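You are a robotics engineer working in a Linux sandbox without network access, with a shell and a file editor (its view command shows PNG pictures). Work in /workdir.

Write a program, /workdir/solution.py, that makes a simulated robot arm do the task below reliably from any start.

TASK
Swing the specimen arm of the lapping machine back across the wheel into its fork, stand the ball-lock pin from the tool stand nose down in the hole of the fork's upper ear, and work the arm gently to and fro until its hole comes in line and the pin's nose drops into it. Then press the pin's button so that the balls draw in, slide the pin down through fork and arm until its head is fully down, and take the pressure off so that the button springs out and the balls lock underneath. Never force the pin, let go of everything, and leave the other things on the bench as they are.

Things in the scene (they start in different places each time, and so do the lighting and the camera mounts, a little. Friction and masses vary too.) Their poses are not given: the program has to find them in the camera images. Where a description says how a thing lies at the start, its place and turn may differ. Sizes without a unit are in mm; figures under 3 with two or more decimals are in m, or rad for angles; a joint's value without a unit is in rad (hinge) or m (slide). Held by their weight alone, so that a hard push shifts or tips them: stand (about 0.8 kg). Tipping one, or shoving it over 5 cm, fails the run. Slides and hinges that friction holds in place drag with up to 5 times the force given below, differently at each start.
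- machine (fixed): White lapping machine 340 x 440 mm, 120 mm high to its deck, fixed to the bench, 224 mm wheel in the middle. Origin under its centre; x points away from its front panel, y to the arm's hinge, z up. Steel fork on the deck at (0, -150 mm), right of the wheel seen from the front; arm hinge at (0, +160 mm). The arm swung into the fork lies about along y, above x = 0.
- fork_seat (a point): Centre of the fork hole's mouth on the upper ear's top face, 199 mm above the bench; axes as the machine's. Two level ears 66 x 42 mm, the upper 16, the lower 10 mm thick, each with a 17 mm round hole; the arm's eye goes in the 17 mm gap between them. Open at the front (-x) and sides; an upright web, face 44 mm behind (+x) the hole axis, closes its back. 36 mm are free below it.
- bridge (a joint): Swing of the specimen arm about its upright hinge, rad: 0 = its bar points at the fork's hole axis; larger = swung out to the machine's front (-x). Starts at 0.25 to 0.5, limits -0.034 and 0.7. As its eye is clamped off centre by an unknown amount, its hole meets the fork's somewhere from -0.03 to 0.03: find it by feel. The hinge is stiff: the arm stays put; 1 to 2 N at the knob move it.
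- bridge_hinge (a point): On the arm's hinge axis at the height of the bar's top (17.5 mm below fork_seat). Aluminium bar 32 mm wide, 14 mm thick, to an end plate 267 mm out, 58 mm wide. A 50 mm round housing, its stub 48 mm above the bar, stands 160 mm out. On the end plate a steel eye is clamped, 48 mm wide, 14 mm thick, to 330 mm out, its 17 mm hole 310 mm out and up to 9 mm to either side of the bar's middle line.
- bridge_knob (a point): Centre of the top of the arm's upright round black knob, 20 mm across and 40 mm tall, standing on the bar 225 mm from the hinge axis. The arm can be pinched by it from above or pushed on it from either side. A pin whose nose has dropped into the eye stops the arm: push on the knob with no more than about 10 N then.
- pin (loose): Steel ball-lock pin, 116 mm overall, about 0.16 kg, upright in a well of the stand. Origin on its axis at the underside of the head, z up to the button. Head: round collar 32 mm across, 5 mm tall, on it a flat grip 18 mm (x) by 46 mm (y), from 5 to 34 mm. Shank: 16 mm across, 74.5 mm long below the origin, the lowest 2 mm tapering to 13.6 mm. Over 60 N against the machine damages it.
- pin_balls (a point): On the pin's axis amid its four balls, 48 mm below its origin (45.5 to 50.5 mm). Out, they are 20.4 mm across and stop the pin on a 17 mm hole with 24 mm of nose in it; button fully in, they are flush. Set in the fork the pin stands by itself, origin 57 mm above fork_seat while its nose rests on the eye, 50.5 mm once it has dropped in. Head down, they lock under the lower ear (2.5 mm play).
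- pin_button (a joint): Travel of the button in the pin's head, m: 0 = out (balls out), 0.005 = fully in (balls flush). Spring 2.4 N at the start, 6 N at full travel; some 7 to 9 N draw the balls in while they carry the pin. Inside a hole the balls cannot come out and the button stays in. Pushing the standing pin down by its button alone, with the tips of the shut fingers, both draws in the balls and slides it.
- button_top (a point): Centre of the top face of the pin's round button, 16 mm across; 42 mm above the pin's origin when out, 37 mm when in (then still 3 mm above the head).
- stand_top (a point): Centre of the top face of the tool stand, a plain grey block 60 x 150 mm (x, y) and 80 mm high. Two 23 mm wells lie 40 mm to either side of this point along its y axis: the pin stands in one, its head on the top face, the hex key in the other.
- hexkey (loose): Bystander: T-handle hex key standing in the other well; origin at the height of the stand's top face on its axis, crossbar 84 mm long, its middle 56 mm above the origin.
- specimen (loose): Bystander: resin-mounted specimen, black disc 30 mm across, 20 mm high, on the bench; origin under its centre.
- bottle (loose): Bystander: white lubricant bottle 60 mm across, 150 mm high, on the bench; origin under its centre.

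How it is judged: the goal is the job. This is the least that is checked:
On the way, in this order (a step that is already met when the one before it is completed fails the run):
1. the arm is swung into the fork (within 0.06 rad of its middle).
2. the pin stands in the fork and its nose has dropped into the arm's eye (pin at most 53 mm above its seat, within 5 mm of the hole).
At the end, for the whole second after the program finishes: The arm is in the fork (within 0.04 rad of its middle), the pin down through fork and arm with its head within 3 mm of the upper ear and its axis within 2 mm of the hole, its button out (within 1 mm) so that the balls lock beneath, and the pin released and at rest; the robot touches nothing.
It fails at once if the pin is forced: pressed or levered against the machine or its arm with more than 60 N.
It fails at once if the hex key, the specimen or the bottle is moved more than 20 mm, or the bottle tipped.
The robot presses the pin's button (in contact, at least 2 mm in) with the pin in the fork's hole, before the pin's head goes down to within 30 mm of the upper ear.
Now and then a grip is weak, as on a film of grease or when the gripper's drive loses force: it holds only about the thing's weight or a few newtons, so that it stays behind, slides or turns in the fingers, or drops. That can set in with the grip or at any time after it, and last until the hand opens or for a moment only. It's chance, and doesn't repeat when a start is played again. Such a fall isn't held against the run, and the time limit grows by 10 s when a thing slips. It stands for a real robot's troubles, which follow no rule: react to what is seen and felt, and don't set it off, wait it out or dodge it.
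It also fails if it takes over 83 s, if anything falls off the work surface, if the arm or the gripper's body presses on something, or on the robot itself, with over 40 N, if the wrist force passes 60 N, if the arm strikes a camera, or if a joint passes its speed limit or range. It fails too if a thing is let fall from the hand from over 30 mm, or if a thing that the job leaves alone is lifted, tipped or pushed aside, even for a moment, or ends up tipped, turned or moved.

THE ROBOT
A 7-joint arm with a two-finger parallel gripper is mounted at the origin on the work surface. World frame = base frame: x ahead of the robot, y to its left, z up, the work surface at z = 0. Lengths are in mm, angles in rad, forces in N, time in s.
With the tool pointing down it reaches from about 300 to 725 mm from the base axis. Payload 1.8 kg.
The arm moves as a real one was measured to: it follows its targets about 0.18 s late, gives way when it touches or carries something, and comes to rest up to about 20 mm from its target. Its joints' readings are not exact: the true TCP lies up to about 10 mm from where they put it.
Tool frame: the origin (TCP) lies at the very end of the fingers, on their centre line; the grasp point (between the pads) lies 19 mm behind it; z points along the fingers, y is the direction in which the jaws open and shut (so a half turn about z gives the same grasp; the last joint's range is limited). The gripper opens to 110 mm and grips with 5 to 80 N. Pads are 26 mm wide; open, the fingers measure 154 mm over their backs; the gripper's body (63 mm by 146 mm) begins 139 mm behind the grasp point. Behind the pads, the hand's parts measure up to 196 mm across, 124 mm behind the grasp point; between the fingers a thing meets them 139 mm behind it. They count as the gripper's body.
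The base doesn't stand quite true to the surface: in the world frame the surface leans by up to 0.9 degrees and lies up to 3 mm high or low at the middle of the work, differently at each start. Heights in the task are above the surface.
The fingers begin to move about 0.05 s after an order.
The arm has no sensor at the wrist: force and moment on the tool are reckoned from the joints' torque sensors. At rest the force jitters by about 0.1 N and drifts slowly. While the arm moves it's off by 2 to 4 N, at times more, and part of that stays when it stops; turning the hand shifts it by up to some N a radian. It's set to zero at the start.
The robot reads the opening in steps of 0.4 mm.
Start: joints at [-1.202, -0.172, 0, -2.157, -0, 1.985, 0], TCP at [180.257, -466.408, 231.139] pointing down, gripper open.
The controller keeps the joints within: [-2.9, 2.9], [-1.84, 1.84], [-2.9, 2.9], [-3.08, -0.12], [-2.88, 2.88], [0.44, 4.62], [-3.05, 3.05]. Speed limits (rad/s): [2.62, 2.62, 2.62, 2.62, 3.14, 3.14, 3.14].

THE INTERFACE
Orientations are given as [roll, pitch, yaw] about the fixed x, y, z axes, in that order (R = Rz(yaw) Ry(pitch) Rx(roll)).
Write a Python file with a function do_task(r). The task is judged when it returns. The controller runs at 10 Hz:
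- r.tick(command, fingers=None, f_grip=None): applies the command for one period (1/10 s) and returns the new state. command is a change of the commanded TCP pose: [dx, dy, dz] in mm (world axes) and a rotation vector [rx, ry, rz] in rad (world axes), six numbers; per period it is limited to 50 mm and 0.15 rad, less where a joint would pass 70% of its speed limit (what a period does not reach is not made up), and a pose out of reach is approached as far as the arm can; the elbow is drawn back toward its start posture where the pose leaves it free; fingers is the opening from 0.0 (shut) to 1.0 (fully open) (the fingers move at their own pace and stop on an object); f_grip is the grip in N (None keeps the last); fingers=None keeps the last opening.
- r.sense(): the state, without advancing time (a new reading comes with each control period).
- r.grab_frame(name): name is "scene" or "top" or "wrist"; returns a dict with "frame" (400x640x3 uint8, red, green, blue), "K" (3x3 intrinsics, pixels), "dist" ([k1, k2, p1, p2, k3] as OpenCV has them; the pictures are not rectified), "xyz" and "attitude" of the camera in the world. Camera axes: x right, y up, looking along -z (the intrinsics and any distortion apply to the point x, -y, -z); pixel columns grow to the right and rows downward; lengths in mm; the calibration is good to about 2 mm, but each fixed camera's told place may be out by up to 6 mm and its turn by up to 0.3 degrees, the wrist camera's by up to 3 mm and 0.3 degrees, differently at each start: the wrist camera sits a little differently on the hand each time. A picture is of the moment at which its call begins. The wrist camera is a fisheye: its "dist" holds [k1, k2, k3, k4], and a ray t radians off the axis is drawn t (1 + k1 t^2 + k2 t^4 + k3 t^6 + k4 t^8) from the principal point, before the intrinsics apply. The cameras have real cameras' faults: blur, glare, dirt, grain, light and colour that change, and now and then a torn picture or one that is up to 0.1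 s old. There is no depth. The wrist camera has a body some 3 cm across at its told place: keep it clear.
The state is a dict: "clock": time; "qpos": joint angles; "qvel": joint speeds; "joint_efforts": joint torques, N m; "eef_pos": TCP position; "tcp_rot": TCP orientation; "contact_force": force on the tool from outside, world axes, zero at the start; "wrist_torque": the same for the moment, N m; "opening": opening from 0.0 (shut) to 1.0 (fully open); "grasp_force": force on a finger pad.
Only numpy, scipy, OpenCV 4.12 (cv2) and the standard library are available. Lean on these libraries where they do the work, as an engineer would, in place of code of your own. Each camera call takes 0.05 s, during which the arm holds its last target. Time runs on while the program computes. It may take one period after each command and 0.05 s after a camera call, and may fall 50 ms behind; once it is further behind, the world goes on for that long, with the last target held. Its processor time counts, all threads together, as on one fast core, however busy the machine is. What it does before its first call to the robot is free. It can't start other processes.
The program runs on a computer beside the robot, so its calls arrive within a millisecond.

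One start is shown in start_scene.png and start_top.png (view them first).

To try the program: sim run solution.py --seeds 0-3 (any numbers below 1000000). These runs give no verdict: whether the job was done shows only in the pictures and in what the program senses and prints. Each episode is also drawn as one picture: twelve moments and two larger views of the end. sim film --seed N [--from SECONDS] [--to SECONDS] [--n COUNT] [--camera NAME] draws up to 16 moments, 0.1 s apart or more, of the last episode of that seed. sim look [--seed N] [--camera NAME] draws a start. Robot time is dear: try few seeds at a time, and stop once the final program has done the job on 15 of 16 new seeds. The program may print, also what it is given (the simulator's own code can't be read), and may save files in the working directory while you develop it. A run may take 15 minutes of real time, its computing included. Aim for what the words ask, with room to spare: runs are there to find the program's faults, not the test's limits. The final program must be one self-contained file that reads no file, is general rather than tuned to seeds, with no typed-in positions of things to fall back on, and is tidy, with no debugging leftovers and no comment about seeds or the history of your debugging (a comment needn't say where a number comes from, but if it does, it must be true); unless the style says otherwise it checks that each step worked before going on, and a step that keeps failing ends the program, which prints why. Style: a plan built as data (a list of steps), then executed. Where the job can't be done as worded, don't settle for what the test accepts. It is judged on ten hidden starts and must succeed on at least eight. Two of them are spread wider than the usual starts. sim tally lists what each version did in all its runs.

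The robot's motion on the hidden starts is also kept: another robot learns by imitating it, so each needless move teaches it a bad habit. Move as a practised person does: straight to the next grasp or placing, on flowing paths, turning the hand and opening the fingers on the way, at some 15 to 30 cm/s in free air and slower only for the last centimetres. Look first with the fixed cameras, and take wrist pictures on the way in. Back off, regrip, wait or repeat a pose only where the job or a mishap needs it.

View /workdir/start_scene.png

View /workdir/start_top.png

```bash
cd /workdir; ls -la; sim --help; sim run --help; sim look --help; sim film --help; nproc; python3 -V
```

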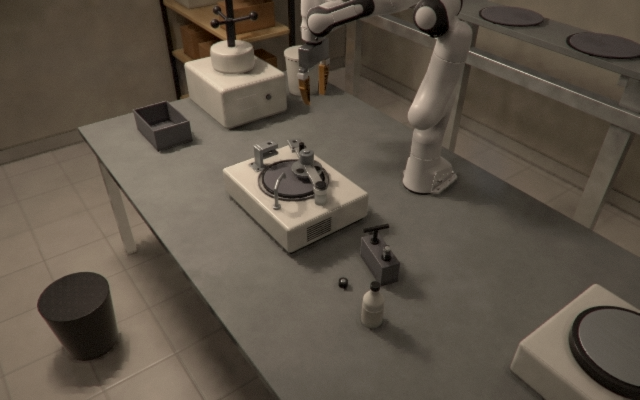

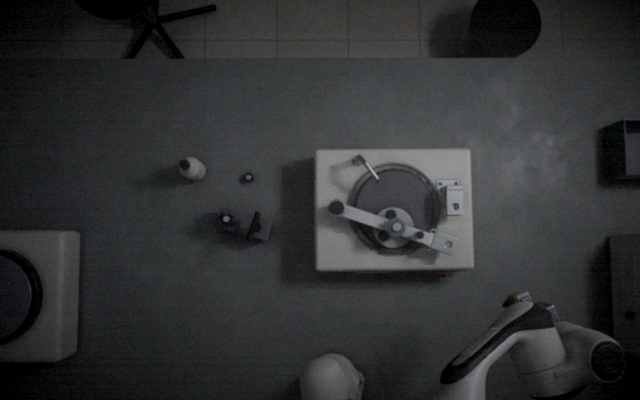

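```text
total 652
drwxr-xr-x  3 agent agent   4096 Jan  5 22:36 .
drwxr-xr-x 23 root  root    4096 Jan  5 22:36 ..
drwxr-xr-x  2 agent agent   4096 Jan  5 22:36 pics
-rw-r--r--  1 agent agent 329507 Jan  1  1970 start_scene.png
-rw-r--r--  1 agent agent 320906 Jan  1  1970 start_top.png
usage: sim [-h] {run,look,film,tally} ...

positional arguments:
  {run,look,film,tally}

options:
  -h, --help            show this help message and exit
usage: sim run [-h] [--seeds SEEDS] [--film] program

positional arguments:
  program

options:
  -h, --help     show this help message and exit
  --seeds SEEDS
  --film
usage: sim look [-h] [--seed SEED] [--camera CAMERA]

options:
  -h, --help       show this help message and exit
  --seed SEED
  --camera CAMERA
usage: sim film [-h] [--seed SEED] [--from START] [--to STOP] [--n N]
                [--camera CAMERA]

options:
  -h, --help       show this help message and exit
  --seed SEED
  --from START
  --to STOP
  --n N
  --camera CAMERA
4
Python 3.13.15
```

```bash
cd /workdir; mkdir -p d; cat > grab.py <<'E'
import numpy as np, pickle, time, os
def do_task(r):
    s=r.sense(); 
    out={'s':s}
    for n in ['top','scene','wrist']:
        out[n]=[r.grab_frame(n) for i in range(3 if n!='wrist' else 1)]
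        f=out[n][0]
        print(n,{k:np.round(v,3).tolist() for k,v in f.items() if k!='frame'})
    print(s)
    pickle.dump(out,open('d/g_%.3f.pkl'%out['top'][0]['xyz'][0],'wb'))
E
sim run grab.py --seeds 0-1; ls d pics; sim look --seed 0 --camera wrist
```

```text
seed 0: ran (1.65 s)
  peaks (forces smoothed over 0.04 s; joint_speed as a share of its limit): {'wrist_N': 0.05, 'joint_speed': 0.0}
  printed:
    top {'K': [[539.6, 0.0, 319.5], [0.0, 539.6, 199.5], [0.0, 0.0, 1.0]], 'dist': [0.0, 0.0, 0.0, 0.0, 0.0], 'xyz': [380.982, 31.304, 1601.707], 'attitude': [0.102, 0.007, -1.578]}
    scene {'K': [[507.778, 0.0, 325.944], [0.0, 507.778, 210.833], [0.0, 0.0, 1.0]], 'dist': [-0.004, 0.0, 0.0, 0.0, 0.0], 'xyz': [1278.623, 1067.97, 1191.346], 'attitude': [0.879, -0.014, 2.503]}
    wrist {'K': [[265.145, 0.0, 315.96], [0.0, 265.475, 198.75], [0.0, 0.0, 1.0]], 'dist': [-0.018, -0.001, -0.001, 0.0], 'xyz': [193.406, -537.414, 450.892], 'attitude': [-0.219, -0.001, -2.774]}
    {'clock': 0.0, 'qpos': array([-1.20200098e+00, -1.68074595e-01,  2.28313632e-06, -2.15609847e+00,
            3.65507918e-07,  1.98542874e+00,  2.21365717e-06]), 'qvel': array([-0.00159508, -0.00058805, -0.00146009, -0.00027358,  0.00060911,
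            0.0024734 ,  0.00042533]), 'joint_efforts': array([ -0.08391806, -27.25334973,  -0.24428982,  25.36005133,
             0.74198926,   2.69371713,  -0.04750641]), 'eef_pos': array([ 180.26933301, -466.43817232,  229.63640343]), 'tcp_rot': array([ 3.14159260e+00,  2.59512864e-03, -1.20200109e+00]), 'contact_force': array([0., 0., 0.]), 'wrist_torque': array([-0.00350954, -0.0022701 , -0.00527891]), 'grasp_force': 0.0, 'opening': 1.0002533936651583}
seed 1: ran (1.65 s)
  peaks (forces smoothed over 0.04 s; joint_speed as a share of its limit): {'wrist_N': 0.06, 'joint_speed': 0.0}
  printed:
    top {'K': [[539.6, 0.0, 319.5], [0.0, 539.6, 199.5], [0.0, 0.0, 1.0]], 'dist': [0.0, 0.0, 0.0, 0.0, 0.0], 'xyz': [383.202, 56.582, 1621.891], 'attitude': [0.097, 0.003, -1.591]}
    scene {'K': [[507.778, 0.0, 325.944], [0.0, 507.778, 210.833], [0.0, 0.0, 1.0]], 'dist': [-0.004, 0.0, 0.0, 0.0, 0.0], 'xyz': [1295.214, 1057.401, 1131.494], 'attitude': [0.898, -0.016, 2.489]}
    wrist {'K': [[265.145, 0.0, 315.96], [0.0, 265.475, 198.75], [0.0, 0.0, 1.0]], 'dist': [-0.018, -0.001, -0.001, 0.0], 'xyz': [193.394, -537.416, 450.898], 'attitude': [-0.219, -0.001, -2.774]}
    {'clock': 0.0, 'qpos': array([-1.20199986e+00, -1.68081995e-01, -1.83903816e-05, -2.15610117e+00,
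            2.20585967e-06,  1.98542943e+00, -7.82623553e-07]), 'qvel': array([-0.00144916, -0.00046436,  0.00167914,  0.00055314,  0.00055833,
            0.00113212,  0.00126114]), 'joint_efforts': array([  0.31858769, -27.36119932,   0.22970127,  25.34513196,
             0.77627717,   2.68460437,  -0.04818873]), 'eef_pos': array([ 180.26111518, -466.44118508,  229.63889079]), 'tcp_rot': array([-3.14158756e+00,  2.58973909e-03, -1.20201809e+00]), 'contact_force': array([0., 0., 0.]), 'wrist_torque': array([ 0.00520928, -0.01191858,  0.00352623]), 'grasp_force': 0.0, 'opening': 1.0002533936651583}
2 run
d:
g_380.982.pkl
g_383.202.pkl

pics:
picture: /workdir/pics/look_1.png
```

```bash
cd /workdir; sed -i 's/^        print.*//; s/^    print(s)/    print(out["top"][0]["xyz"][0])/' grab.py; sim run grab.py --seeds 2-15 | grep -v peaks | tr '\n' ' '; ls pics
```

View /workdir/pics/look_1.png

```text
seed 2: ran (1.65 s)   printed:     370.19952375214 seed 3: ran (1.65 s)   printed:     363.3329564185104 seed 4: ran (1.65 s)   printed:     378.44484544790663 seed 5: ran (1.65 s)   printed:     373.4599243930544 seed 6: ran (1.65 s)   printed:     417.4475792635886 seed 7: ran (1.65 s)   printed:     348.58451668527226 seed 8: ran (1.65 s)   printed:     403.45011252839987 seed 9: ran (1.65 s)   printed:     389.81682259401134 seed 10: ran (1.65 s)   printed:     416.50642839695894 seed 11: ran (1.65 s)   printed:     360.5254868364997 seed 12: ran (1.65 s)   printed:     366.7476197212304 seed 13: ran (1.65 s)   printed:     411.535526150826 seed 14: ran (1.65 s)   printed:     383.0190359966165 seed 15: ran (1.65 s)   printed:     366.1188308208376 14 run look_1.png
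```

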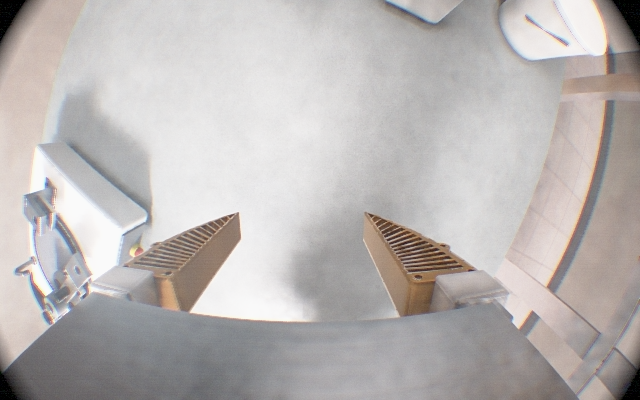

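```bash
cd /workdir; python3 - <<'E'
import pickle,os,cv2,numpy as np
xs=[380.982,383.202,370.19952375214,363.3329564185104,378.44484544790663,373.4599243930544,417.4475792635886,348.58451668527226,403.45011252839987,389.81682259401134,416.50642839695894,360.5254868364997,366.7476197212304,411.535526150826,383.0190359966165,366.1188308208376]
for i,x in enumerate(xs): os.rename('d/g_%.3f.pkl'%x,'d/g%d.pkl'%i)
G=[pickle.load(open('d/g%d.pkl'%i,'rb')) for i in range(16)]
for n,sl in [('top',np.s_[60:360,110:590]),('scene',np.s_[70:370,80:560])]:
    ims=[g[n][0]['frame'][sl][...,::-1] for g in G]
    cv2.imwrite(n+'s.png',np.vstack([np.hstack(ims[i*4:i*4+4]) for i in range(4)]))
E
```

View /workdir/tops.png

View /workdir/scenes.png

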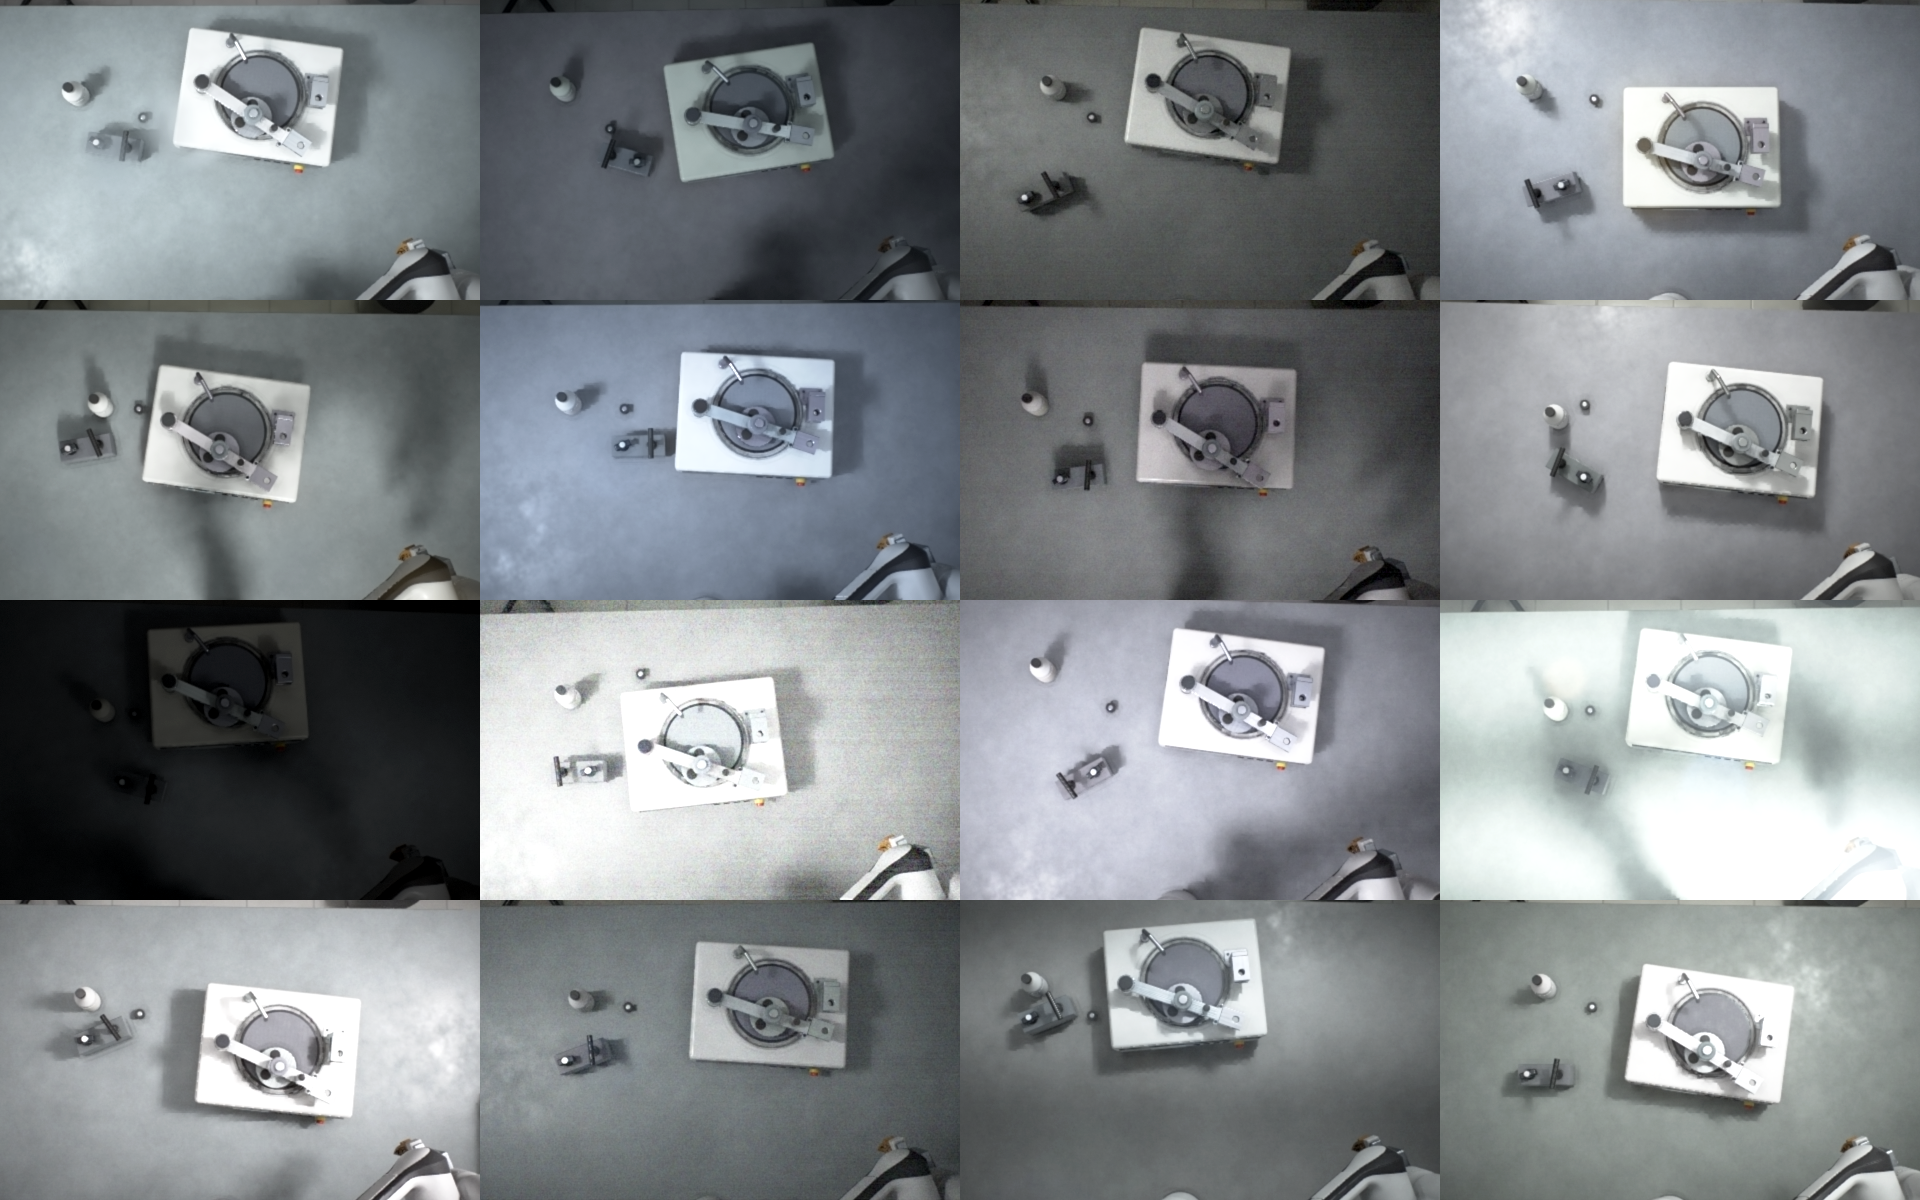

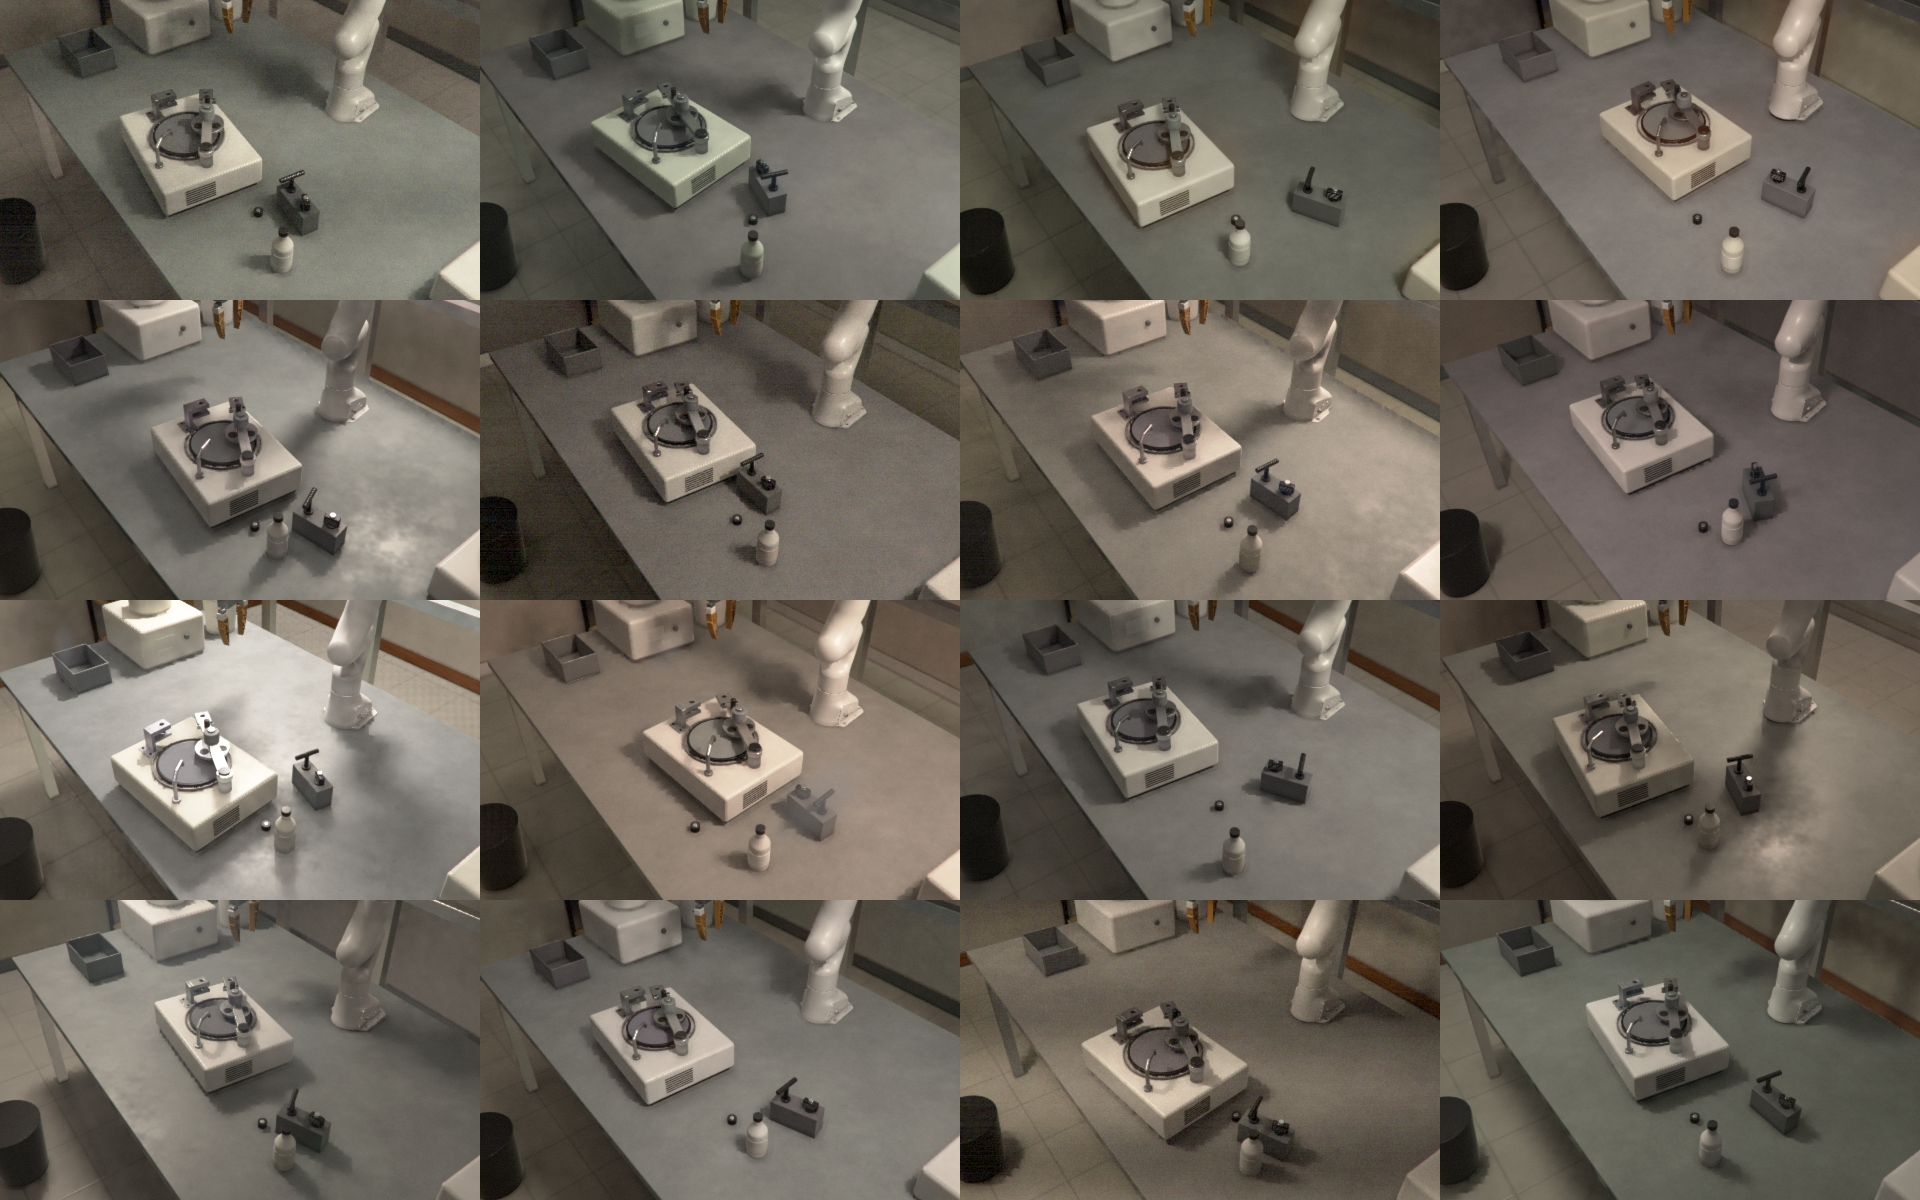

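```bash
cd /workdir; cat > cam.py <<'E'
import numpy as np, cv2, pickle
from scipy.spatial.transform import Rotation as Rot
def proj(f,P):
    R=Rot.from_euler('xyz',f['attitude']).as_matrix()*[1,-1,-1]
    p=(np.asarray(P,float)-f['xyz'])@R
    K=np.array(f['K']);d=f['dist']
    x=p[...,:2]/p[...,2:]
    r=np.linalg.norm(x,axis=-1,keepdims=True)+1e-12
    if len(d)==4:
        t=np.arctan(r);x=x/r*t*(1+d[0]*t**2+d[1]*t**4+d[2]*t**6+d[3]*t**8)
    else: x=x*(1+d[0]*r**2)
    return x*[K[0,0],K[1,1]]+K[:2,2]
def ortho(f,c,z,half,res,yaw=0):
    a=np.arange(-half,half,res);u,v=np.meshgrid(a,a)
    x,y=-v,-u
    P=np.stack([c[0]+x*np.cos(yaw)-y*np.sin(yaw),c[1]+x*np.sin(yaw)+y*np.cos(yaw),0*u+z],-1)
    m=proj(f,P).astype('f')
    return cv2.remap(f['frame'],m[...,0],m[...,1],cv2.INTER_CUBIC)[...,::-1].copy()
G=lambda i:pickle.load(open('d/g%d.pkl'%i,'rb'))
E
python3 - <<'E'
from cam import *
g=G(3)
a=ortho(g['top'][0],(500,-130),120,300,.7);b=ortho(g['top'][0],(430,280),80,150,.35)
c=cv2.resize(g['scene'][0]['frame'][120:320,220:480,::-1],(1716,1320),interpolation=cv2.INTER_CUBIC)[100:1100]
cv2.imwrite('o.png',np.vstack([np.hstack([a,b]),c]))
E
```

View /workdir/o.png

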